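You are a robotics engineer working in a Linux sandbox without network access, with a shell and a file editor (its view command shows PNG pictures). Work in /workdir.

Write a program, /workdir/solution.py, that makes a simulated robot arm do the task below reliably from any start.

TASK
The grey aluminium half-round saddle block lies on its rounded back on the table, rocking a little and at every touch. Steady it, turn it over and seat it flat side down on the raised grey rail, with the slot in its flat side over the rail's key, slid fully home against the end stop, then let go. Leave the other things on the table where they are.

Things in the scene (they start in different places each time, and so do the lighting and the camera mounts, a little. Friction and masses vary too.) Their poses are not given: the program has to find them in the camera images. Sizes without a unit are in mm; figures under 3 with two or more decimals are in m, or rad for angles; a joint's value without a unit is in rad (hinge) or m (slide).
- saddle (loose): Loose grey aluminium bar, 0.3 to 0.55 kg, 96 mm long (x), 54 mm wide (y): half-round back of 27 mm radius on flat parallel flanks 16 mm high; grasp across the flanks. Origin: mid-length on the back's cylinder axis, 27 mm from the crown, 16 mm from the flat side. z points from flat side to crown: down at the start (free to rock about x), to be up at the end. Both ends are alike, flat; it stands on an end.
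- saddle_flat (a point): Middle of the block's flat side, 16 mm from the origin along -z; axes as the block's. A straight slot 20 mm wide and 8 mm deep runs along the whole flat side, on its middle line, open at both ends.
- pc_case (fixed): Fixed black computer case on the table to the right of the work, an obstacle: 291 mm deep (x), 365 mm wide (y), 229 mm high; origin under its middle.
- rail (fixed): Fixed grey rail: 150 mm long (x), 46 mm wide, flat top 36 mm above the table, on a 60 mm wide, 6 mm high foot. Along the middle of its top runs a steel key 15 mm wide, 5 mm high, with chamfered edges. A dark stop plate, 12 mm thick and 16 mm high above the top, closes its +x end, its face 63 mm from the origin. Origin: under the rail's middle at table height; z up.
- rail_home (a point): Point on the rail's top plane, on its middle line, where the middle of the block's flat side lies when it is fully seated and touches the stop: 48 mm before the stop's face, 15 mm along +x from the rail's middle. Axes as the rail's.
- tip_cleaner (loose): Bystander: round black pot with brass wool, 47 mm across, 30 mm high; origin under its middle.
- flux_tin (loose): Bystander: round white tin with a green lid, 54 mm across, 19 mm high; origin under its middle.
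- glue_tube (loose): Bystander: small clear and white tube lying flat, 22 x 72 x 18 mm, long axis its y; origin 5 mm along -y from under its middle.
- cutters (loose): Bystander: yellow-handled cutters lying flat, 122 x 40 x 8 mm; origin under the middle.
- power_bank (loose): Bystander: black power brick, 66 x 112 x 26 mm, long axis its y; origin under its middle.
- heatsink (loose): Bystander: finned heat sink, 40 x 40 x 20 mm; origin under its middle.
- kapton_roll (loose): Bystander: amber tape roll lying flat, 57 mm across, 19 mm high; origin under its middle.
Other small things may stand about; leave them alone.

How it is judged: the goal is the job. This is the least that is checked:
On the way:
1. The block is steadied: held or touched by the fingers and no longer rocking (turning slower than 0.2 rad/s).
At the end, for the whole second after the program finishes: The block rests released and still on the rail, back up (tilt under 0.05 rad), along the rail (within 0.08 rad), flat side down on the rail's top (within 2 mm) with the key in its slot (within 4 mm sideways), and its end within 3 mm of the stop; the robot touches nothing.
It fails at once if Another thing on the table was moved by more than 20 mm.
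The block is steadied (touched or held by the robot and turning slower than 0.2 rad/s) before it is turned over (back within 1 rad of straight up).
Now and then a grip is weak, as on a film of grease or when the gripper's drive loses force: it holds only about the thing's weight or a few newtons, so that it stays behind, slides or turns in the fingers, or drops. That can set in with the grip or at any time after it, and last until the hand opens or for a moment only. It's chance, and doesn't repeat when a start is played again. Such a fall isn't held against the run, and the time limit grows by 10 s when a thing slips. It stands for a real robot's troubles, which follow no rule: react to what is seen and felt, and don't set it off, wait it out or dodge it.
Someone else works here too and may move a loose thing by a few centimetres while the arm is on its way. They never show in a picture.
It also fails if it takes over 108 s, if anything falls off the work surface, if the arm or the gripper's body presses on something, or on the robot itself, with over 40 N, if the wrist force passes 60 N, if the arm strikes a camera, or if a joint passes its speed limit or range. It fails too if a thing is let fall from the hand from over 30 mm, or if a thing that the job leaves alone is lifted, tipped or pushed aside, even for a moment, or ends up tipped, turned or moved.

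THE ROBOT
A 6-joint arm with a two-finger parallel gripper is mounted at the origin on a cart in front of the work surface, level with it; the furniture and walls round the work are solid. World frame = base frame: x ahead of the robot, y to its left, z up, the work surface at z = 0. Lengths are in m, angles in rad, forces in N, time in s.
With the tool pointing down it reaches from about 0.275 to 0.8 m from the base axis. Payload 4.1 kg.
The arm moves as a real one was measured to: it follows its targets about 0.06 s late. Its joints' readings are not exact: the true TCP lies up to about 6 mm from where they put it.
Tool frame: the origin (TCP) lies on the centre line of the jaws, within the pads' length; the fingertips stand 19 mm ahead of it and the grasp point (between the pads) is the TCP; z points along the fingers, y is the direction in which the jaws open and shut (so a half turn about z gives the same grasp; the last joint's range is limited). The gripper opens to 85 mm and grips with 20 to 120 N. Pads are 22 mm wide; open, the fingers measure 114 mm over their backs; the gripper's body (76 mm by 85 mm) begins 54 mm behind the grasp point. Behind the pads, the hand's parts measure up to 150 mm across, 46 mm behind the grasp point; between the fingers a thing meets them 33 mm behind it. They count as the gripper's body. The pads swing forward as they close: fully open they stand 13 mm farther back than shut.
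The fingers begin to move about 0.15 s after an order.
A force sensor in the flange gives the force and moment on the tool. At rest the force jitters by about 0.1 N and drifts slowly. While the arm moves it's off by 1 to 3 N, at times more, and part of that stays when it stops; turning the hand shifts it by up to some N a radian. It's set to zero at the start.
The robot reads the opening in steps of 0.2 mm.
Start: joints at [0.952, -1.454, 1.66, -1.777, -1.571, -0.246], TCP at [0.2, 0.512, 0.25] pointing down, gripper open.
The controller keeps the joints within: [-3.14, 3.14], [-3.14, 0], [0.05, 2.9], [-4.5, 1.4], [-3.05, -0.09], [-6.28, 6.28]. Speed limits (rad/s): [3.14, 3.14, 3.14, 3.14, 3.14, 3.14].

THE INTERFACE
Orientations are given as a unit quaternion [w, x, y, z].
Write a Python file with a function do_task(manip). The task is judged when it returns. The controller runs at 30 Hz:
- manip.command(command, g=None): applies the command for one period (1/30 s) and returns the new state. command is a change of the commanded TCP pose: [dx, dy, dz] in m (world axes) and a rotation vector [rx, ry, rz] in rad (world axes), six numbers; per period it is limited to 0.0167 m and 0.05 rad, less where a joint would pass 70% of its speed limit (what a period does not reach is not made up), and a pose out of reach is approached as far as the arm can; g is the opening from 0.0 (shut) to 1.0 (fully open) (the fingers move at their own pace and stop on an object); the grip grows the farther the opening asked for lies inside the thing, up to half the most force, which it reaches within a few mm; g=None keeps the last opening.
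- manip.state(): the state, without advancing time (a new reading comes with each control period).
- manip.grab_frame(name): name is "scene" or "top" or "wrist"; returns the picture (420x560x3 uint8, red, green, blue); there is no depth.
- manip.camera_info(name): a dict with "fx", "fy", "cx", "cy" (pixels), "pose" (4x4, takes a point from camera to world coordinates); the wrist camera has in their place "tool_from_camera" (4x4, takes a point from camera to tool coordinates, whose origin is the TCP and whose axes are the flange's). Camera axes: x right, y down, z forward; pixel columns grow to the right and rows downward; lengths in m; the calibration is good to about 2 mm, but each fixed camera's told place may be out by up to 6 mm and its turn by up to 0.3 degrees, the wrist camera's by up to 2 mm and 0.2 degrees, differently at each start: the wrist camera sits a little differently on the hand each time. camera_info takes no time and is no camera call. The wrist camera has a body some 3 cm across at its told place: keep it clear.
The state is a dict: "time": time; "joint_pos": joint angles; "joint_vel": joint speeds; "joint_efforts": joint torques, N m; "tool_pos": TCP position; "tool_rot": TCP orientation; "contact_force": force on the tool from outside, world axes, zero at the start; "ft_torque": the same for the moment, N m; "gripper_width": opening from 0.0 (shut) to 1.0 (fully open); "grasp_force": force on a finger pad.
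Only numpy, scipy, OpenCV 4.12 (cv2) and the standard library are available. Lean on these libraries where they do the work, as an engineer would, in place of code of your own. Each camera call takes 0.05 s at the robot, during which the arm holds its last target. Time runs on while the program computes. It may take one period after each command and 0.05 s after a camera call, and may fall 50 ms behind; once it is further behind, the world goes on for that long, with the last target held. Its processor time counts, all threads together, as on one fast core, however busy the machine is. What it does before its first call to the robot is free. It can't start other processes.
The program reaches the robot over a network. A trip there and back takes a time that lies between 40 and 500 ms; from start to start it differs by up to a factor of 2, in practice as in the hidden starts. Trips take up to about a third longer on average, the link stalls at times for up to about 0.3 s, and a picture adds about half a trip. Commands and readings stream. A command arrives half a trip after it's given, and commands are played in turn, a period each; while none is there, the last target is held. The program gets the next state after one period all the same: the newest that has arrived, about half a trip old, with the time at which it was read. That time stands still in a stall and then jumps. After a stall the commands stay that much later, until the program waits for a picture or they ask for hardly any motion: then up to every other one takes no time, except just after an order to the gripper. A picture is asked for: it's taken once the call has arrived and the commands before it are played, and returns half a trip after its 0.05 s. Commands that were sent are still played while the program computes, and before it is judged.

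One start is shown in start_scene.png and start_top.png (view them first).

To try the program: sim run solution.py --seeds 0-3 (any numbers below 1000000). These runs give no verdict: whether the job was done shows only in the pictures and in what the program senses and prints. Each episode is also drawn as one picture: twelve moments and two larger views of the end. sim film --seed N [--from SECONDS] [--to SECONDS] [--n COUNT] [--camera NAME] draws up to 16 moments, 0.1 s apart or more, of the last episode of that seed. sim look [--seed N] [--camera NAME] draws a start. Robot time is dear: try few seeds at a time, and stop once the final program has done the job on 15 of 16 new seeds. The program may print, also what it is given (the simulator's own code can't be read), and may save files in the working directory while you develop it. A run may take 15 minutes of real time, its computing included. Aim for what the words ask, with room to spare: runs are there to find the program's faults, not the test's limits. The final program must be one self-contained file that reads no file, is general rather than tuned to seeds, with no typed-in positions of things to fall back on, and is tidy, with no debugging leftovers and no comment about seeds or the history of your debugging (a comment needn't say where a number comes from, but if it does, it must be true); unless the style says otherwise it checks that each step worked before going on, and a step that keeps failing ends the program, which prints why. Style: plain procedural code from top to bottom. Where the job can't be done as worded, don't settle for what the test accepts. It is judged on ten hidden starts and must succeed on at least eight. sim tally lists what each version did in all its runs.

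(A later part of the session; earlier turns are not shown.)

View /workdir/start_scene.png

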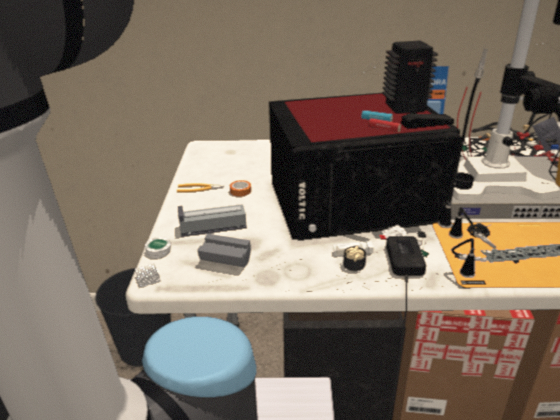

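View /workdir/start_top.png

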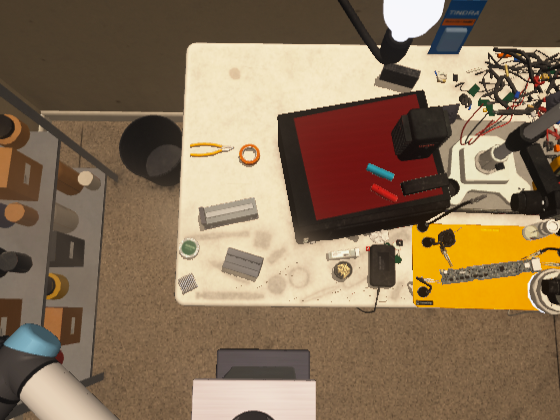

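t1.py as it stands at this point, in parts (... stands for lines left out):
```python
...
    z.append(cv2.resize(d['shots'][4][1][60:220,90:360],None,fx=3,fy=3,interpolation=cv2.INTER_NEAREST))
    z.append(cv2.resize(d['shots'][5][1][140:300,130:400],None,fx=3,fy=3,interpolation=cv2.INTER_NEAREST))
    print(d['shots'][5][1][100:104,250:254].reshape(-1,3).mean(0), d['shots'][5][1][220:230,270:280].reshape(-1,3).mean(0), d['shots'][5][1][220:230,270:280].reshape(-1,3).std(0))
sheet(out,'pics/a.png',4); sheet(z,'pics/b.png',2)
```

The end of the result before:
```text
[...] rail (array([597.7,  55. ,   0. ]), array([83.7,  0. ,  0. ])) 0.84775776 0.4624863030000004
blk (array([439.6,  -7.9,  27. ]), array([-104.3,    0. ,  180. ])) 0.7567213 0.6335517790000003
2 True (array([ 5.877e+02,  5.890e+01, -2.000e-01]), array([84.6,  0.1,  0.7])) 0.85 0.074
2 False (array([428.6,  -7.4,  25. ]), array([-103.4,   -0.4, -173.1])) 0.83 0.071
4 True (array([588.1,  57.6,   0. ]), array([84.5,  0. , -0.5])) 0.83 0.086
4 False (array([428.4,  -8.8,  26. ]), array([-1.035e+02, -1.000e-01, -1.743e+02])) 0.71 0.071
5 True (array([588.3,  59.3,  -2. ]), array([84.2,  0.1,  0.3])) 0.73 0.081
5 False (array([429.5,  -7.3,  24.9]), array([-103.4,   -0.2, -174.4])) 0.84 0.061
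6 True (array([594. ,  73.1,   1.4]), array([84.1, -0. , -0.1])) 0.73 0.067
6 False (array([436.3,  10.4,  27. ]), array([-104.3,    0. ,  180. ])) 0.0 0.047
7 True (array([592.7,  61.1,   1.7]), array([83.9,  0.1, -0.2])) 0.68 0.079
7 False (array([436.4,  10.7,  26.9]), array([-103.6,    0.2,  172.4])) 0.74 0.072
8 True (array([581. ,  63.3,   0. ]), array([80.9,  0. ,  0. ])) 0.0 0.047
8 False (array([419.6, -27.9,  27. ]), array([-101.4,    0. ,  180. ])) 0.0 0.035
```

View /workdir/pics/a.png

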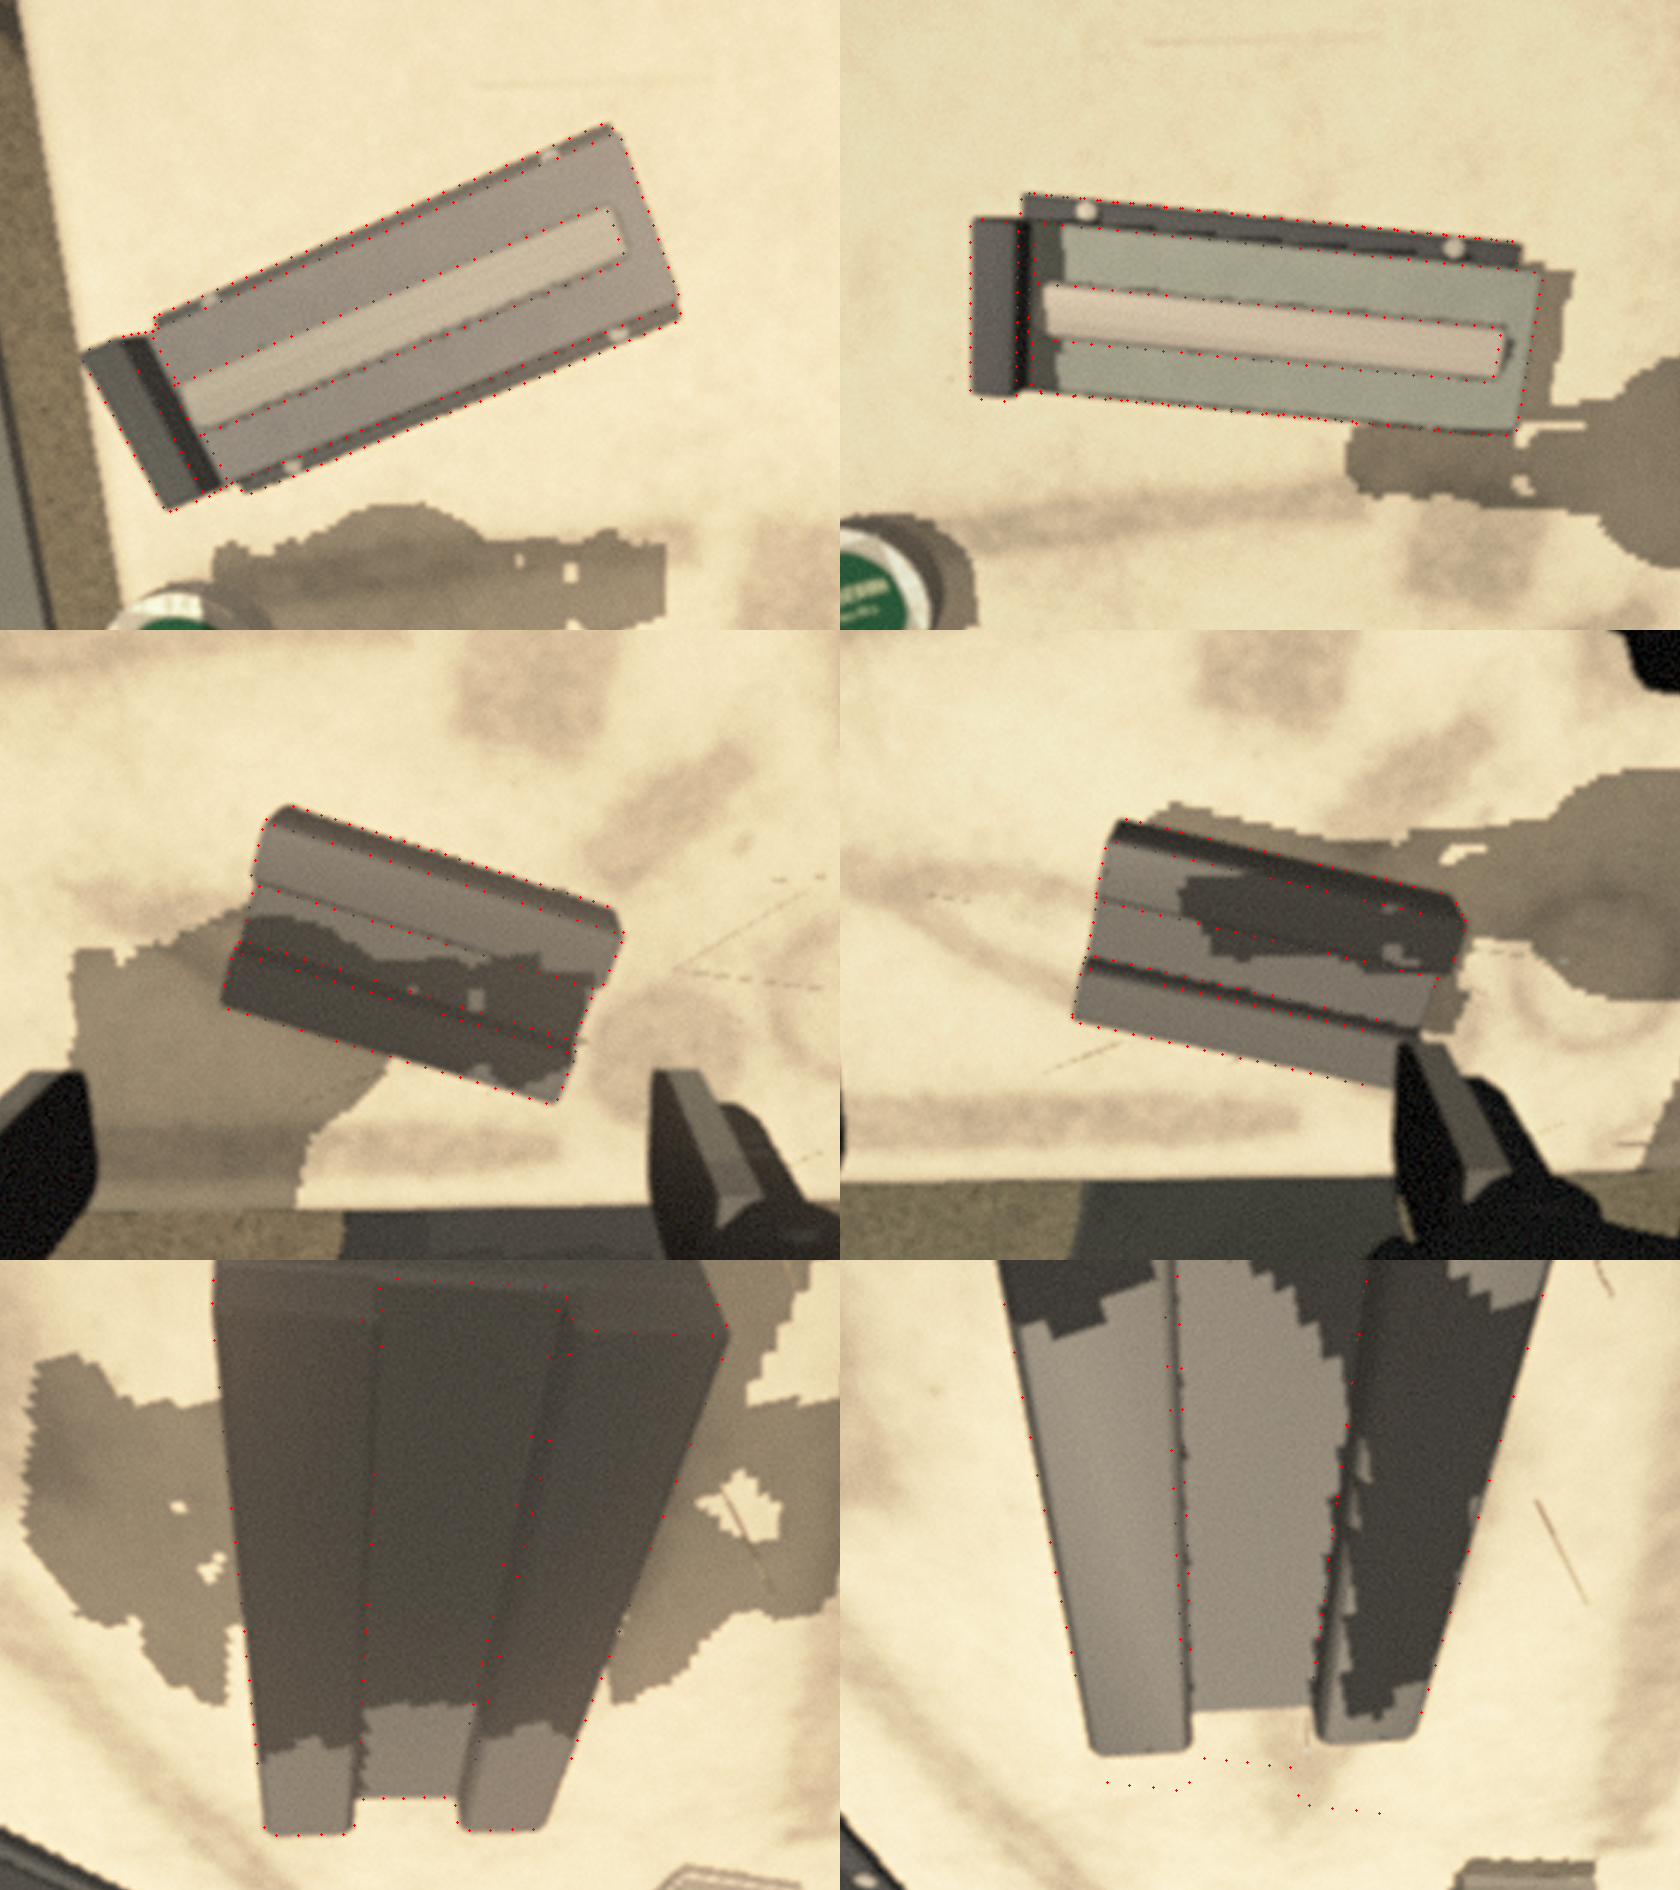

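```bash
cd /workdir; python3 - <<'E'
s=open('vis.py').read()
head='''"""Turns the saddle block over and seats it on the rail.

The block is turned in two quarter turns about the jaws' axis: it is stood on its end, taken
again from the crown's side, and laid on the rail. Poses come from fitting the parts' edges to
the pictures; the last millimetres are done by touch. Each pass of the main loop acts on how
the block is seen to rest, so a slip or a drop only leads to another pass.
"""
'''
s=head+s
s=s.replace('''"flat": (0.0, FLANK)}
''','''"flat": (0.0, FLANK)}

# Grasps for each rest, best first: TCP in the block (x, z), the hand's tilt, and where it leads.
GRASPS = {
    "back": [(0.018, -0.010, -0.79, "end"), (0.018, -0.010, -0.55, "end"), (0.0, -0.008, 0.0, "back")],
    "end": [(0.017, -0.004, -0.79, "rail"), (0.020, -0.004, -0.60, "rail"), (0.030, -0.006, 0.0, "end")],
    "flat": [(0.008, 0.006, 0.45, "rail"), (0.0, 0.005, 0.0, "rail")],
}

PERIOD = 1 / 30
FULL_OPENING, GRIP_OPENING = 0.085, 0.042
STANDOFF = 0.085     # the hand looks at the block from this far behind its grasp
TURN_HEIGHT = 0.10   # TCP height at which the held block clears the table however it hangs
MARGIN = 0.012       # planned room between the robot and the things round it
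GOOD_FIT = 0.5       # share of a model's edges that must be seen
MAX_FAILURES = 5

# How far a fitted pose may differ from its first guess, along and about its own axes.
ON_TABLE = (0.01, 0.01, 0.003, 0.005, 0.005, 0.1)
SLACKS = {"back": (0.01, 0.01, 0.003, 0.1, 0.005, 0.1), "end": (0.003, 0.01, 0.01, 0.1, 0.005, 0.005),
          "flat": ON_TABLE}
ASKEW = (0.01, 0.01, 0.01, 0.1, 0.1, 0.1)
IN_HAND = (0.005, 0.002, 0.005, 0.005, 0.1, 0.005)
''')
s=s.replace('''def gripper_solids''','''def case_model():
    x, y, height = CASE_SIZE * [0.5, 0.5, 1]
    outline = [(-y, 0), (-y, height), (y, height), (y, 0), (-y, 0)]
    return {"edges": prism_edges(-x, x, outline, outline[:4])[::3],
            "solids": [box(-x, x, -y, y, 0, height)], "round": False}


def gripper_solids''')
s=s.replace("BLOCK, RAIL = block_model(), rail_model()","BLOCK, RAIL, CASE = block_model(), rail_model(), case_model()")
s=s.replace("(opening / 0.085)","(opening / FULL_OPENING)")
s=s.replace("(-0.065, STOP_FACE, 0.0075","(-0.066, STOP_FACE, 0.0075")
s=s[:s.index("def visible_edges")]
s+='''def visible_edges(view, model, pose, screened=True):
    """The edge points the camera should see: in the model's frame, their normals in the
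    picture, and their weights, of which the lengthwise and the other edges get half each."""
    edges, eye = model["edges"], view["pose"][:3, 3]
    if model["round"]:
        _, y, z = apply(np.linalg.inv(pose), eye)
        spread = np.arccos(min(1.0, RADIUS / np.hypot(y, z)))
        for angle in np.arctan2(z, y) + np.array([-spread, spread]):
            if np.sin(angle) > 0:
                rim = RADIUS * np.cos(angle), RADIUS * np.sin(angle)
                edges = np.vstack([edges, along([(-HALF_LENGTH, *rim), (HALF_LENGTH, *rim)], 0.005)])
    points = apply(pose, edges[:, :3])
    pixels = project(view, points)
    step = project(view, points + 0.001 * edges[:, 3:] @ pose[:3, :3].T) - pixels
    length = np.linalg.norm(step, axis=1)
    keep = ~hidden(points, eye, model["solids"], pose) & (length > 0.3 * np.median(length))
    if screened:
        keep &= in_picture(view, pixels)
        for solids, place in view["screens"]:
            keep[keep] = ~hidden(points[keep], eye, solids, place)
    lengthwise = np.abs(edges[keep, 3]) > 0.9
    weights = length[keep] / np.where(lengthwise, length[keep] @ lengthwise, length[keep] @ ~lengthwise)
    return edges[keep, :3], np.c_[-step[keep, 1], step[keep, 0]] / length[keep, None], weights / 2


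def edge_offsets(view, pixels, normals, reach):
    """Distance along each normal to the likeliest edge within reach, and its contrast (0 to 1)."""
    steps = np.arange(-reach - 2, reach + 3, dtype=np.float32)
    profile = 0
    for shift in (-1.5, 0.0, 1.5):
        at = (pixels + shift * normals[:, ::-1] * [1, -1])[:, None] + steps[:, None] * normals[:, None]
        profile = profile + cv2.remap(view["layers"], at.astype(np.float32), None, cv2.INTER_LINEAR,
                                      borderMode=cv2.BORDER_REPLICATE) / 3
    slope = np.linalg.norm(profile[:, 2:] - profile[:, :-2], axis=2)
    before, middle, after = slope[:, :-2], slope[:, 1:-1], slope[:, 2:]
    contrast = np.clip((middle - 3) / (profile[:, 2:-2, 0] + 20) / 0.25, 0, 1)
    contrast *= (middle >= before) & (middle >= after)
    place = steps[2:-2] + 0.5 * (after - before) / np.maximum(2 * middle - before - after, 1e-3)
    best = np.arange(len(pixels)), np.argmax(contrast * np.exp(-np.minimum(place / reach, 9) ** 2), axis=1)
    return np.clip(place[best], -reach, reach), contrast[best]


def refine(view, model, pose, slack, reaches=(6, 6, 4, 3, 3, 2)):
    """Slides the model's edges onto the picture's. Returns the pose and the share of edges seen."""
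    start, slack = pose, np.array(slack)
    for turn, reach in enumerate(reaches):
        if turn % 3 == 0:
            local, normals, shares = visible_edges(view, model, pose)
            if len(local) < 20:
                return pose, 0.0
        points = apply(pose, local)
        pixels = project(view, points)
        offset, contrast = edge_offsets(view, pixels, normals, reach)
        nudged = project(view, points[:, None] + 1e-4 * pose[:3, :3].T)
        shift = np.einsum("nak,nk->na", nudged - pixels[:, None], normals) / 1e-4
        weight = 0.5 * np.sqrt(contrast) / (1 + (offset / (0.4 * reach)) ** 2)
        drift = np.linalg.inv(start) @ pose
        drift = np.r_[drift[:3, 3], Rotation.from_matrix(drift[:3, :3]).as_rotvec()]
        rows = np.vstack([np.c_[shift, np.cross(local, shift)] * weight[:, None], np.diag(1 / slack)])
        change = np.linalg.lstsq(rows, np.r_[offset * weight, -drift / slack], rcond=None)[0]
        correction = frame(change[:3])
        correction[:3, :3] = Rotation.from_rotvec(change[3:]).as_matrix()
        pose = pose @ correction
    return pose, shares @ (np.sqrt(contrast) * np.exp(-(offset / 2) ** 2))


def edge_maps(view, spread):
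    """For 8 directions: is there an edge across that direction within about spread / 2 pixels?"""
    if spread not in view["maps"]:
        dx, dy = (cv2.Sobel(view["layers"], cv2.CV_32F, *order, scale=0.25) for order in ((1, 0), (0, 1)))
        xx, yy, xy = (cv2.blur(p[..., 0] + p[..., 1], (3, 3)) for p in (dx * dx, dy * dy, dx * dy))
        contrast = np.clip((np.sqrt(np.abs(xx + yy)) - 4) / (view["layers"][..., 0] + 20) / 0.25, 0, 1)
        cos, sin = (part / (xx + yy + 1) for part in (xx - yy, 2 * xy))
        kernel = cv2.getStructuringElement(cv2.MORPH_ELLIPSE, (spread, spread))
        maps = []
        for angle in np.arange(8) * PI / 4:
            match = np.clip(3 * (cos * float(np.cos(angle)) + sin * float(np.sin(angle))) - 1.7, 0, 1)
            maps.append(cv2.blur(cv2.dilate(contrast * match, kernel), (spread, spread)))
        view["maps"][spread] = np.array(maps)
    return view["maps"][spread]


def search(view, model, poses, shifts, spacing, slack, count=5):
    """Best fit among the poses, each moved by each of the shifts (world axes, about spacing apart)."""
    if len(shifts) == 0:
        return poses[0], 0.0
    middle = shifts.mean(0)
    distance = np.linalg.norm(poses[0][:3, 3] + middle - view["pose"][:3, 3])
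    spread = int(np.clip(1.2 * spacing * view["focal"][0] / distance, 3, 11)) | 1
    maps = edge_maps(view, spread)
    limit = np.array(maps.shape[:0:-1]) - 1
    ranked = []
    for pose in poses:
        local, normals, shares = (part[::2] for part in visible_edges(view, model, frame(middle) @ pose, False))
        bins = np.round(np.arctan2(normals[:, 1], normals[:, 0]) * 8 / PI).astype(int) % 8
        pixels = np.clip(project(view, apply(pose, local) + shifts[:, None]) + 0.5, 0, limit).astype(int)
        scores = maps[bins, pixels[..., 1], pixels[..., 0]] @ shares
        ranked.append((scores.max(), frame(shifts[scores.argmax()]) @ pose))
    ranked.sort(key=lambda item: -item[0])
    reaches = (spread + 1, spread, (spread + 3) // 2, 3, 3, 2)
    return max((refine(view, model, pose, slack, reaches) for _, pose in ranked[:count]), key=lambda fit: fit[1])


def disc(radius, spacing):
    """Level shifts within radius."""
    steps = spacing * np.arange(-round(radius / spacing), round(radius / spacing) + 1)
    shifts = grid(steps, steps, [0.0])
    return shifts[np.linalg.norm(shifts, axis=1) <= radius]


def sample(view, image, points):
    """The image's values where the points are seen; zero outside the picture."""
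    pixels = project(view, points)
    inside = in_picture(view, pixels)
    columns, rows = (pixels * inside[:, None] + 0.5).astype(int).T
    return image[rows, columns] * inside


def on_metal(view, points, height):
    """Those points of the table over which the picture shows grey metal at that height."""
    light, cool = cv2.split(cv2.blur(view["layers"], (5, 5)))
    grey = (light > 0.12 * view["white"]) & (light < 0.88 * view["white"]) & (cool > -0.03 * light)
    return points[sample(view, grey, points + [0, 0, height])]


def box_distance(points, pose, low, high):
    local = apply(np.linalg.inv(pose), points)
    return np.linalg.norm(local - np.clip(local, low, high), axis=-1)


def rail_distance(rig, points):
    return box_distance(points, rig["rail"], (-0.075, -0.027, -0.01), (0.075, 0.027, 0.048))


def case_distance(rig, points):
    """The case counts as 3 cm higher than it is, for the things that lie on it."""
    return box_distance(points, rig["case"], CASE_SIZE * [-0.5, -0.5, -1], CASE_SIZE * [0.5, 0.5, 1] + [0, 0, 0.03])


def find_block(rig, view, points, rests):
    """Looks for the block over the table points, in each of the rests and lying on the rail."""
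    fits = []
    over_rail = rail_distance(rig, points)
    for rest in rests:
        pitch, height = RESTS[rest]
        yaws = np.arange(0, 2 * PI if rest == "end" else PI, PI / 24)
        places = [(points[over_rail > 0.008], height, SLACKS[rest])]
        if len(rests) > 1:
            places.append((points[over_rail == 0], height + RAIL_TOP + 0.002, ASKEW))
        for where, z, slack in places:
            poses = [frame([0, 0, z], yaw, pitch) for yaw in yaws]
            fits.append((*search(view, BLOCK, poses, on_metal(view, where, z), 0.005, slack), rest))
    return max(fits, key=lambda fit: fit[1])


def map_table(rig):
    """Finds the case, the rail, the block and the bare table with the top camera."""
    picture = rig["manip"].grab_frame("top")
    info = rig["manip"].camera_info("top")
    view = make_view(picture, info, np.array(info["pose"]), [])

    red = picture[..., 0] > 2.5 * picture[..., 1:].max(2) + 20
    _, _, stats, centres = cv2.connectedComponentsWithStats(red.astype(np.uint8))
    if len(stats) < 2:
        raise RuntimeError("the computer case is not in sight")
    lid = unproject(view, centres[[1 + stats[1:, cv2.CC_STAT_AREA].argmax()]], CASE_SIZE[2])[0]
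    poses = [frame(lid * [1, 1, 0], yaw) for yaw in np.arange(0, PI, PI / 48)]
    rig["case"], _ = search(view, CASE, poses, disc(0.06, 0.007), 0.007, ON_TABLE)

    axes = np.arange(0.2, 0.95, 0.005), np.arange(-0.6, 0.6, 0.005)
    points = grid(*axes, [0.0])
    shape = len(axes[0]), len(axes[1])
    bright = cv2.medianBlur(view["layers"][..., 0], 3) > 0.7 * view["white"]
    bare = sample(view, bright, points) & (case_distance(rig, points) > 0)
    open_ground = cv2.blur(bare.reshape(shape).astype(np.float32), (31, 31)).ravel() > 0.45
    reach = np.linalg.norm(points, axis=1)
    ground = points[open_ground & (reach > 0.3) & (reach < 0.8) & (case_distance(rig, points) > 0.02)]

    poses = [frame([0, 0, 0], yaw) for yaw in np.arange(0, 2 * PI, PI / 24)]
    rig["rail"], fit = search(view, RAIL, poses, on_metal(view, ground, RAIL_TOP), 0.005, ON_TABLE, 10)
    if fit < GOOD_FIT:
        raise RuntimeError("the rail is not in sight")
    rig["block"], fit, rig["rest"] = find_block(rig, view, ground, ["back"])
    if fit < GOOD_FIT:
        raise RuntimeError("the block is not in sight")

    # The block's own place, with its shadow, is bare once it is lifted.
    bare |= box_distance(points, rig["block"], (-0.048, -0.027, -1), (0.048, 0.027, 1)) < 0.03
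    room = 0.005 * cv2.distanceTransform(bare.reshape(shape).astype(np.uint8), cv2.DIST_L2, 5)
    rig["room"] = RegularGridInterpolator(axes, room, bounds_error=False, fill_value=0.0)


# ---------------------------------------------------------------- planning

def clearance(rig, hands, avoid_block=False):
    """Least room between the robot, as a set of spheres, and the things, for each hand pose."""
    hands = np.atleast_2d(hands)
    axes = Rotation.from_euler("ZY", hands[:, 3:]).as_matrix() * [1, -1, -1]
    spheres = [(0, side * y, z, r) for side in (-1, 1)
               for y, z, r in ((0.048, -0.004, 0.011), (0.054, -0.03, 0.018), (0.055, -0.065, 0.024))]
    spheres += [(0, 0, -z, 0.046) for z in (0.10, 0.15, 0.20)]
    spheres += [(*rig["camera"]["tool_from_camera"][:3, 3], 0.025)]
    spheres = np.array(spheres)
    centres = hands[:, None, :3] + np.einsum("nij,kj->nki", axes, spheres[:, :3])
    radii = spheres[:, 3]
    gaps = [case_distance(rig, centres) - radii, rail_distance(rig, centres) - radii + 0.008]
    # Small things are at most 3 cm high and stand where the table is not bare.
    above = np.maximum(centres[..., 2] - 0.03, 0)
    gaps.append(np.hypot(rig["room"](centres[..., :2]), above) - radii + 0.008)
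    if avoid_block:
        gaps.append(box_distance(centres, rig["block"], (-0.048, -0.027, -0.016), (0.048, 0.027, 0.027)) - radii)

    # The wrist joints lie 254 mm behind the TCP, 100 mm on from there, and 134 mm aside.
    wrist = hands[:, :3] - 0.254 * axes[:, :, 2]
    distance = np.linalg.norm(wrist[:, :2], axis=1)
    heading = np.arctan2(wrist[:, 1], wrist[:, 0]) - np.arcsin(np.minimum(0.134 / distance, 1))
    left = np.c_[-np.sin(heading), np.cos(heading), np.zeros(len(hands))]
    outward = np.cross(axes[:, :, 2], left)
    outward /= np.linalg.norm(outward, axis=1)[:, None]
    knuckle = wrist - 0.1 * outward
    links = np.stack([wrist + 0.02 * outward, knuckle, knuckle - 0.08 * left, knuckle - 0.15 * left], 1)
    gaps.append(case_distance(rig, links) - 0.06)
    gaps.append(np.linalg.norm(links[:, 1:] - centres[:, -1:], axis=2) - 0.065)
    span = np.linalg.norm(knuckle - 0.134 * left - [0, 0, 0.163], axis=1)
    gaps.append(np.c_[0.79 - span, span - 0.2, distance - 0.22])
    return np.hstack(gaps).min(1)


def backed_off(hand, distance):
    return np.r_[hand[:3] - distance * hand_frame(hand)[:3, 2], hand[3:]]


def at_height(hand, height):
    return np.r_[hand[:2], height, hand[3:]]


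def grasp_hand(rig, block, rest, grasp, near_yaw):
    """Hand pose for the grasp, with the equivalent yaw nearest to near_yaw."""
    x, z, tilt, _ = grasp
    yaw = near_yaw + wrap(yaw_of(block) - near_yaw)
    yaw -= 2 * PI * np.sign(yaw) * (abs(yaw) > 4.7)
    level = frame(block[:3, 3], yaw, pitch_of(block))
    return np.r_[apply(level, [x, 0, z]), yaw, tilt + wrap(pitch_of(block) - RESTS[rest][0])]


def hand_for(block, held, near_yaw):
    """Hand pose that puts the block, held as given in tool coordinates, at the block pose."""
    pose = block @ np.linalg.inv(held) @ np.diag([1.0, -1.0, -1.0, 1.0])
    yaw = near_yaw + wrap(yaw_of(pose) - near_yaw)
    yaw -= 2 * PI * np.sign(yaw) * (abs(yaw) > 5.0)
    hand = np.r_[0, 0, 0, yaw, pitch_of(pose)]
    hand[:3] = block[:3, 3] - hand_frame(hand)[:3, :3] @ held[:3, 3]
    return hand


def on_rail(rig, gap, lift):
    """The block's pose gap short of the stop and lift above its seat."""
    return rig["rail"] @ frame([STOP_FACE - HALF_LENGTH - gap, 0, RAIL_TOP + FLANK + lift])


def choose_grasp(rig):
    """The best grasp of the block for which there is room. Turns rig["block"] end for end to suit."""
    rest = rig["rest"]
    blocks = [rig["block"]] + [rig["block"] @ frame([0, 0, 0], PI)] * (rest != "end")
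    options = []
    for rank, grasp in enumerate(GRASPS[rest]):
        for block in blocks:
            hand = grasp_hand(rig, block, rest, grasp, rig["hand"][3])
            room = clearance(rig, [backed_off(hand, d) for d in (0, 0.04, STANDOFF)]).min()
            if room > MARGIN / 2 and abs(hand[4]) < 1.1:
                turn = abs(wrap(hand[3] - yaw_of(rig["rail"]))) if rest == "flat" else 0
                away = case_distance(rig, backed_off(hand, 0.25)[:3])
                options.append((rank + turn - away + 2 * (room < MARGIN), grasp, block))
    if not options:
        raise RuntimeError("there is no room to grasp the block")
    _, grasp, rig["block"] = min(options, key=lambda option: option[0])
    return grasp


def choose_place(rig, rest, held):
    """A block pose on the bare table, with room to let go there and for the next grasp."""
    pitch, height = RESTS[rest]
    spots = rig["hand"][:3] * [1, 1, 0] + disc(0.2, 0.02)
    costs = 0.15 * np.linalg.norm(spots[:, :2] - rig["hand"][:2], axis=1) - rig["room"](spots[:, :2]).clip(0, 0.11)
    spots = spots[np.argsort(costs)[:6]]
    options = []
    for yaw in np.arange(0, 2 * PI, PI / 8):
        block = frame([0, 0, height], yaw, pitch)
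        release = hand_for(block, held, rig["hand"][3])
        regrasp = grasp_hand(rig, block, rest, GRASPS[rest][0], release[3])
        hands = np.array([backed_off(hand, d) for hand in (release, regrasp) for d in (0, STANDOFF)])
        turning = abs(release[3] - rig["hand"][3]) + abs(wrap(yaw - yaw_of(rig["rail"])))
        shifted = hands + np.pad(spots, ((0, 0), (0, 2)))[:, None]
        rooms = clearance(rig, shifted.reshape(-1, 5)).reshape(len(spots), -1).min(1)
        for rank, (spot, room) in enumerate(zip(spots, rooms)):
            if room > MARGIN:
                options.append((0.05 * rank + 0.3 * turning - 40 * min(room, 0.04), frame(spot) @ block))
    if not options:
        raise RuntimeError("there is no room to put the block down")
    return min(options, key=lambda option: option[0])[1]


# ---------------------------------------------------------------- moving and sensing

def step(rig, hand):
    """Commands the hand pose for one period."""
    turn = hand_frame(hand)[:3, :3] @ hand_frame(rig["hand"])[:3, :3].T
    change = np.r_[hand[:3] - rig["hand"][:3], Rotation.from_matrix(turn).as_rotvec()]
    rig["state"] = rig["manip"].command(change, rig["opening"] / FULL_OPENING)
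    rig["hand"] = np.array(hand)
    return rig["state"]


def wait(rig, seconds):
    for _ in range(round(seconds / PERIOD)):
        step(rig, rig["hand"])


def tool_pose(state):
    pose = frame(state["tool_pos"])
    pose[:3, :3] = Rotation.from_quat(state["tool_rot"], scalar_first=True).as_matrix()
    return pose


def read_hand(state, near_yaw):
    pose = tool_pose(state) @ np.diag([1.0, -1.0, -1.0, 1.0])
    return np.r_[pose[:3, 3], near_yaw + wrap(yaw_of(pose) - near_yaw), pitch_of(pose)]


def width(rig):
    return rig["state"]["gripper_width"] * FULL_OPENING


def has_block(rig):
    return rig["opening"] < FULL_OPENING and width(rig) > GRIP_OPENING + 0.004


def settle(rig):
    """Waits until the readings show the arm at rest at its target."""
    for _ in range(75):
        error = np.abs(read_hand(rig["state"], rig["hand"][3]) - rig["hand"])
        if error[:3].max() < 0.001 and error[3:].max() < 0.005 and np.abs(rig["state"]["joint_vel"]).max() < 0.02:
            return
        step(rig, rig["hand"])
    raise RuntimeError("the arm does not reach its target")


def move(rig, target, speed=0.25, arch=0.0):
    """Smooth stroke to the target, raised by arch in its middle. Turns back if the hand hits something."""
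    start, force = rig["hand"], rig["state"]["contact_force"]
    change = target - start
    length, angle = np.hypot(np.linalg.norm(change[:3]), PI * arch), np.linalg.norm(change[3:])
    seconds = max(1.57 * length / speed, 1.57 * angle / 1.25, 2.2 * np.sqrt(length), 0.9 * np.sqrt(angle), 0.1)
    path = stroke(start, target, arch, int(seconds / PERIOD) + 1)
    for index, hand in enumerate(path):
        state = step(rig, hand)
        if np.linalg.norm(state["contact_force"] - force) > 20:
            for earlier in path[index::-1][:20]:
                step(rig, earlier)
            raise RuntimeError("the hand ran into something")


def stroke(start, target, arch, count):
    share = (1 - np.cos(PI * np.arange(1, count + 1) / count)) / 2
    path = start + share[:, None] * (target - start)
    path[:, 2] += arch * np.sin(PI * share)
    return path


def travel(rig, target):
    """Moves to the target over the lowest arch that keeps the robot clear."""
    empty = rig["opening"] == FULL_OPENING
    needed = min(MARGIN, clearance(rig, [rig["hand"], target], empty).min() - 0.003)
    for arch in (0.0, 0.03, 0.06, 0.12, 0.2):
        if clearance(rig, stroke(rig["hand"], target, arch, 25), empty).min() > needed:
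            return move(rig, target, arch=arch)
    raise RuntimeError("there is no clear way for the arm")


def touch(rig, direction, distance):
    """Creeps along the direction until something pushes back; tells whether it did. The
    target never leads the last reading by much, so a slow link cannot raise the force."""
    settle(rig)
    start, force = rig["hand"], rig["state"]["contact_force"]
    direction = np.r_[direction, 0, 0]
    sent, waited = 0.0, 0
    while waited < 60:
        reached = (rig["state"]["tool_pos"] - start[:3]) @ direction[:3]
        if (force - rig["state"]["contact_force"]) @ direction[:3] > 7:
            step(rig, start + reached * direction)
            return True
        if reached > distance - 0.0002:
            return False
        ahead = max(sent, min(sent + 0.008 * PERIOD, reached + 0.0012, distance))
        waited = 0 if ahead > sent + 1e-5 else waited + 1
        sent = ahead
        step(rig, start + sent * direction)
    raise RuntimeError("the arm does not follow its target")


def set_fingers(rig, opening):
    """Opens the fingers or closes them on the block, and waits until they have done so."""
    rig["opening"] = opening
    for _ in range(90):
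        state = step(rig, rig["hand"])
        if abs(width(rig) - opening) < 0.002 or (opening < FULL_OPENING and state["grasp_force"] > 25):
            return


def look(rig):
    """A view through the wrist camera, with the arm at rest."""
    wait(rig, 0.13)
    picture = rig["manip"].grab_frame("wrist")
    rig["state"] = rig["manip"].state()
    settle(rig)
    tool = tool_pose(rig["state"])
    screens = [(gripper_solids(width(rig)), tool)]
    return make_view(picture, rig["camera"], tool @ rig["camera"]["tool_from_camera"], screens)


def see_rail(rig, view):
    poses = [rig["rail"] @ frame([0, 0, z], yaw) for yaw in (-0.03, 0, 0.03) for z in (-0.003, 0, 0.003)]
    rail, fit = search(view, RAIL, poses, disc(0.018, 0.002), 0.002, ON_TABLE)
    if fit < GOOD_FIT:
        raise RuntimeError("the rail is not where it was seen")
    # The rail is level, whatever the fit says.
    rig["rail"] = frame(rail[:3, 3], yaw_of(rail))


def see_block(rig, view):
    """Finds the resting block again near its last place. Returns how far it was from there."""
    old = rig["block"]
    slack = SLACKS[rig["rest"]] if abs(old[2, 3] - RESTS[rig["rest"]][1]) < 0.008 else ASKEW
    poses = [frame(old[:3, 3], yaw) @ frame(-old[:3, 3]) @ old for yaw in np.arange(-0.56, 0.57, 0.07)]
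    block, fit = max(refine(view, BLOCK, old, slack), search(view, BLOCK, poses, disc(0.06, 0.004), 0.004, slack),
                     key=lambda result: result[1])
    if fit < GOOD_FIT:
        raise RuntimeError("the block is not where it was seen")
    rig["block"] = block
    return np.linalg.norm(block[:3, 3] - old[:3, 3]) + 0.05 * abs(wrap(yaw_of(block) - yaw_of(old)))


def see_held(rig, view):
    """Finds the block in the hand. Tells whether it still sits as it did."""
    if not has_block(rig):
        return False
    tool, old = tool_pose(rig["state"]), rig["held"]
    block, fit = refine(view, BLOCK, tool @ old, IN_HAND)
    if fit < 0.7:
        poses = [tool @ frame([0, 0, 0], 0, pitch) @ old for pitch in np.arange(-1.6, 1.61, 0.08)]
        shifts = disc(0.03, 0.003)[:, [0, 2, 1]] @ tool[:3, :3].T
        other, other_fit = search(view, BLOCK, poses, shifts, 0.003, IN_HAND)
        if other_fit > fit + 0.05:
            block, fit = other, other_fit
    if fit < GOOD_FIT:
        return False
    rig["block"], rig["held"] = block, np.linalg.inv(tool) @ block
    view["screens"].append((BLOCK["solids"], block))
    slip = rig["held"] @ np.linalg.inv(old)
    return np.linalg.norm(slip[:3, 3]) < 0.005 and abs(pitch_of(slip)) < 0.1


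def check_grip(rig):
    view = look(rig)
    if not see_held(rig, view):
        raise RuntimeError("the block slipped in the fingers")
    return view


# ---------------------------------------------------------------- the steps of the job

def survey(rig):
    """Looks down on the block's last place and finds how it rests now."""
    near = rig["block"][:3, 3] * [1, 1, 0]
    yaw = rig["hand"][3] if rig["surveyed"] else 0.0
    rig["surveyed"] = True
    for height, radius in ((0.17, 0.09), (0.3, 0.25)):
        travel(rig, np.r_[near[:2], height, yaw, 0])
        rig["block"], fit, rig["rest"] = find_block(rig, look(rig), near + disc(radius, 0.005), list(RESTS))
        if fit > GOOD_FIT:
            return
        rig["block"] = frame(near)
    raise RuntimeError("the block is not in sight")


def pick_up(rig):
    """Steadies and grips the block and lifts it clear. Returns where the grasp leads."""
    grasp = choose_grasp(rig)
    travel(rig, backed_off(grasp_hand(rig, rig["block"], rig["rest"], grasp, rig["hand"][3]), STANDOFF))
    distance = STANDOFF
    for _ in range(6):
        moved = see_block(rig, look(rig))
        hand = grasp_hand(rig, rig["block"], rig["rest"], grasp, rig["hand"][3])
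        if clearance(rig, hand)[0] < 0:
            raise RuntimeError("the block has moved to where this grasp has no room")
        if moved > (0.016 if distance == STANDOFF else 0.006):
            if distance < STANDOFF:
                move(rig, backed_off(rig["hand"], STANDOFF - distance))
            distance = STANDOFF
        elif distance == STANDOFF:
            distance = 0.04
        else:
            break
        move(rig, backed_off(hand, distance), 0.12)
    else:
        raise RuntimeError("the block does not stay in one place")
    move(rig, hand, 0.05)
    set_fingers(rig, GRIP_OPENING)
    wait(rig, 0.4)
    if abs(width(rig) - 2 * RADIUS) > 0.004:
        raise RuntimeError("the fingers did not close on the flanks")
    rig["held"] = np.linalg.inv(hand_frame(hand)) @ frame(rig["block"][:3, 3], hand[3], pitch_of(rig["block"]))
    move(rig, at_height(hand, hand[2] + 0.015), 0.06)
    check_grip(rig)
    return grasp[3]


def let_go(rig):
    set_fingers(rig, FULL_OPENING)
    if width(rig) < FULL_OPENING - 0.005:
        raise RuntimeError("the fingers do not open")
    move(rig, backed_off(rig["hand"], STANDOFF), 0.15)


def put_on_table(rig, rest):
    """Turns the held block to the rest and sets it down on the bare table."""
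    place = choose_place(rig, rest, rig["held"])
    move(rig, at_height(rig["hand"], max(TURN_HEIGHT, rig["hand"][2])))
    travel(rig, at_height(hand_for(place, rig["held"], rig["hand"][3]), TURN_HEIGHT))
    check_grip(rig)
    move(rig, hand_for(frame([0, 0, 0.007]) @ place, rig["held"], rig["hand"][3]), 0.05)
    if not touch(rig, [0, 0, -1], 0.015):
        raise RuntimeError("the block did not meet the table")
    rig["block"], rig["rest"] = hand_frame(rig["hand"]) @ rig["held"], rest
    let_go(rig)


def seat(rig):
    """Turns the held block flat side down, lowers it over the key and slides it to the stop."""
    def hand_over_rail(lift):
        return hand_for(on_rail(rig, 0.007, lift), rig["held"], rig["hand"][3])

    hover = hand_over_rail(0.06)
    if abs(hover[4] - rig["hand"][4]) > 0.5:
        move(rig, at_height(rig["hand"], max(TURN_HEIGHT, rig["hand"][2])))
        travel(rig, np.r_[rig["hand"][:3], hover[3:]])
        check_grip(rig)
    move(rig, at_height(rig["hand"], hover[2]))
    travel(rig, hover)
    for lift in (0.025, 0.008):
        see_rail(rig, check_grip(rig))
        move(rig, hand_over_rail(lift), 0.05)
    see_rail(rig, check_grip(rig))
    move(rig, hand_over_rail(0.007), 0.05)
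    if not touch(rig, [0, 0, -1], 0.012):
        raise RuntimeError("the block did not meet the rail")
    if rig["hand"][2] > hand_over_rail(0.0035)[2]:
        raise RuntimeError("the block stands on the key")
    move(rig, at_height(rig["hand"], rig["hand"][2] + 0.0008))
    if not touch(rig, rig["rail"][:3, 0], 0.013):
        raise RuntimeError("the block did not meet the stop")
    move(rig, rig["hand"] - np.r_[0.0003 * rig["rail"][:3, 0] + [0, 0, 0.0006], 0, 0])
    rig["block"], rig["rest"] = hand_frame(rig["hand"]) @ rig["held"], "flat"
    let_go(rig)


def is_seated(rig):
    """Looks at the block and the rail together from above the stop."""
    above = apply(on_rail(rig, 0, 0), [0.005, 0, 0.075])
    travel(rig, np.r_[above, rig["hand"][3] + wrap(yaw_of(rig["rail"]) - rig["hand"][3]), 0.15])
    view = look(rig)
    see_block(rig, view)
    view["screens"].append((BLOCK["solids"], rig["block"]))
    see_rail(rig, view)
    error = np.linalg.inv(on_rail(rig, 0, 0)) @ rig["block"]
    gap, side, height = error[:3, 3] * [-1, 1, 1]
    tilt, turn = np.arccos(min(error[2, 2], 1)), abs(np.arcsin(error[1, 0]))
    print(f"block on rail: gap {gap * 1e3:.1f} mm, sideways {side * 1e3:.1f} mm, "
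          f"height {height * 1e3:.1f} mm, tilt {tilt:.3f} rad, turn {turn:.3f} rad")
    return gap < 0.002 and abs(side) < 0.0035 and abs(height) < 0.003 and tilt < 0.05 and turn < 0.06


def recover(rig):
    """After a failed step: lowers the block if it is still in the hand, lets go and draws back."""
    if has_block(rig):
        touch(rig, [0, 0, -1], 0.015)
    if rig["opening"] < FULL_OPENING:
        let_go(rig)


def do_task(manip):
    state = manip.state()
    camera = dict(manip.camera_info("wrist"))
    camera["tool_from_camera"] = np.array(camera["tool_from_camera"])
    rig = {"manip": manip, "state": state, "hand": read_hand(state, 0.0), "opening": FULL_OPENING,
           "camera": camera, "surveyed": False}
    map_table(rig)
    survey(rig)
    while True:
        goal = pick_up(rig)
        if goal != "rail":
            put_on_table(rig, goal)
            continue
        seat(rig)
        is_seated(rig)
        return
'''
s=s.replace('"screens": screens,\n','"screens": screens, "maps": {},\n')
s=s.replace("from scipy.spatial","from scipy.interpolate import RegularGridInterpolator\nfrom scipy.spatial")
open('solution.py','w').write(s)
E
cat > t3.py <<'E'
import pickle,glob,time,types
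from solution import *
import solution as S
from sheet import sheet
def desc(p): return np.round(p[:3,3]*1e3,1).tolist(),np.round(Rotation.from_matrix(p[:3,:3]).as_euler('ZYX',degrees=True),1).tolist()
os_=S.search
def s2(view,model,poses,shifts,*a):
    t=time.process_time(); r=os_(view,model,poses,shifts,*a); print('   search',len(poses),len(shifts),desc(r[0]),round(r[1],2),round(time.process_time()-t,2)); return r
S.search=s2
out=[]
for f in sorted(glob.glob('d/q_*')):
    d=pickle.load(open(f,'rb'))
    m=types.SimpleNamespace(grab_frame=lambda n:d['shots'][0][1],camera_info=lambda n:d['info'][n])
    rig=dict(manip=m,camera=d['info']['wrist'],hand=np.array([.44,0,.17,0,0]))
    map_table(rig)
    g=grid(np.arange(.95,.2,-.0015),np.arange(.4,-.4,-.0015)); r=rig['room'](g).reshape(500,-1)
    out.append(cv2.applyColorMap((r/.13*255).clip(0,255).astype(np.uint8),cv2.COLORMAP_JET))
    for k in (2,5):
        n,im,cur,st=d['shots'][k];H=hand_frame(cur)
        v=make_view(im,rig['camera'],H@rig['camera']['tool_from_camera'],[(gripper_solids(.085),H)])
        print(find_block(rig,v,rig['block'][:3,3]*[1,1,0]+disc(.09 if k==5 else .25,.005),list(RESTS))[1:])
    gr=choose_grasp(rig); h=grasp_hand(rig,rig['block'],'back',gr,0); print(gr,h,clearance(rig,h))
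    rig['hand']=h; held=np.linalg.inv(hand_frame(h))@frame(rig['block'][:3,3],h[3],pitch_of(rig['block']))
    t=time.process_time();p=choose_place(rig,'end',held); h2=hand_for(p,held,h[3]);print(desc(p),h2,clearance(rig,h2),time.process_time()-t)
    print(clearance(rig,stroke(at_height(h,.1),at_height(h2,.1),0,10)))
    rig['hand']=h2; rig['block']=p; rig['rest']='end'; gr=choose_grasp(rig); h3=grasp_hand(rig,p,'end',gr,h2[3]);print(gr,h3,clearance(rig,[h3,backed_off(h3,.085)]))
    held=np.linalg.inv(hand_frame(h3))@p; h4=hand_for(on_rail(rig,0,0),held,h3[3]); print(h4,clearance(rig,h4))
sheet(out,'pics/a.png',2)
E
python3 t3.py
```

View /workdir/pics/a.png

```text
   search 48 233 ([668.8, -248.6, -0.3], [8.4, -0.0, -0.0]) 0.62 0.18
   search 48 316 ([601.4, 113.5, -0.5], [110.5, -0.0, 0.0]) 0.89 0.28
   search 24 69 ([497.6, 168.1, 26.9], [-95.7, -0.0, -179.2]) 0.43 0.06
Traceback (most recent call last):
  File "/workdir/t3.py", line 15, in <module>
    map_table(rig)
    ~~~~~~~~~^^^^^
  File "/workdir/solution.py", line 386, in map_table
    raise RuntimeError("the block is not in sight")
RuntimeError: the block is not in sight
```

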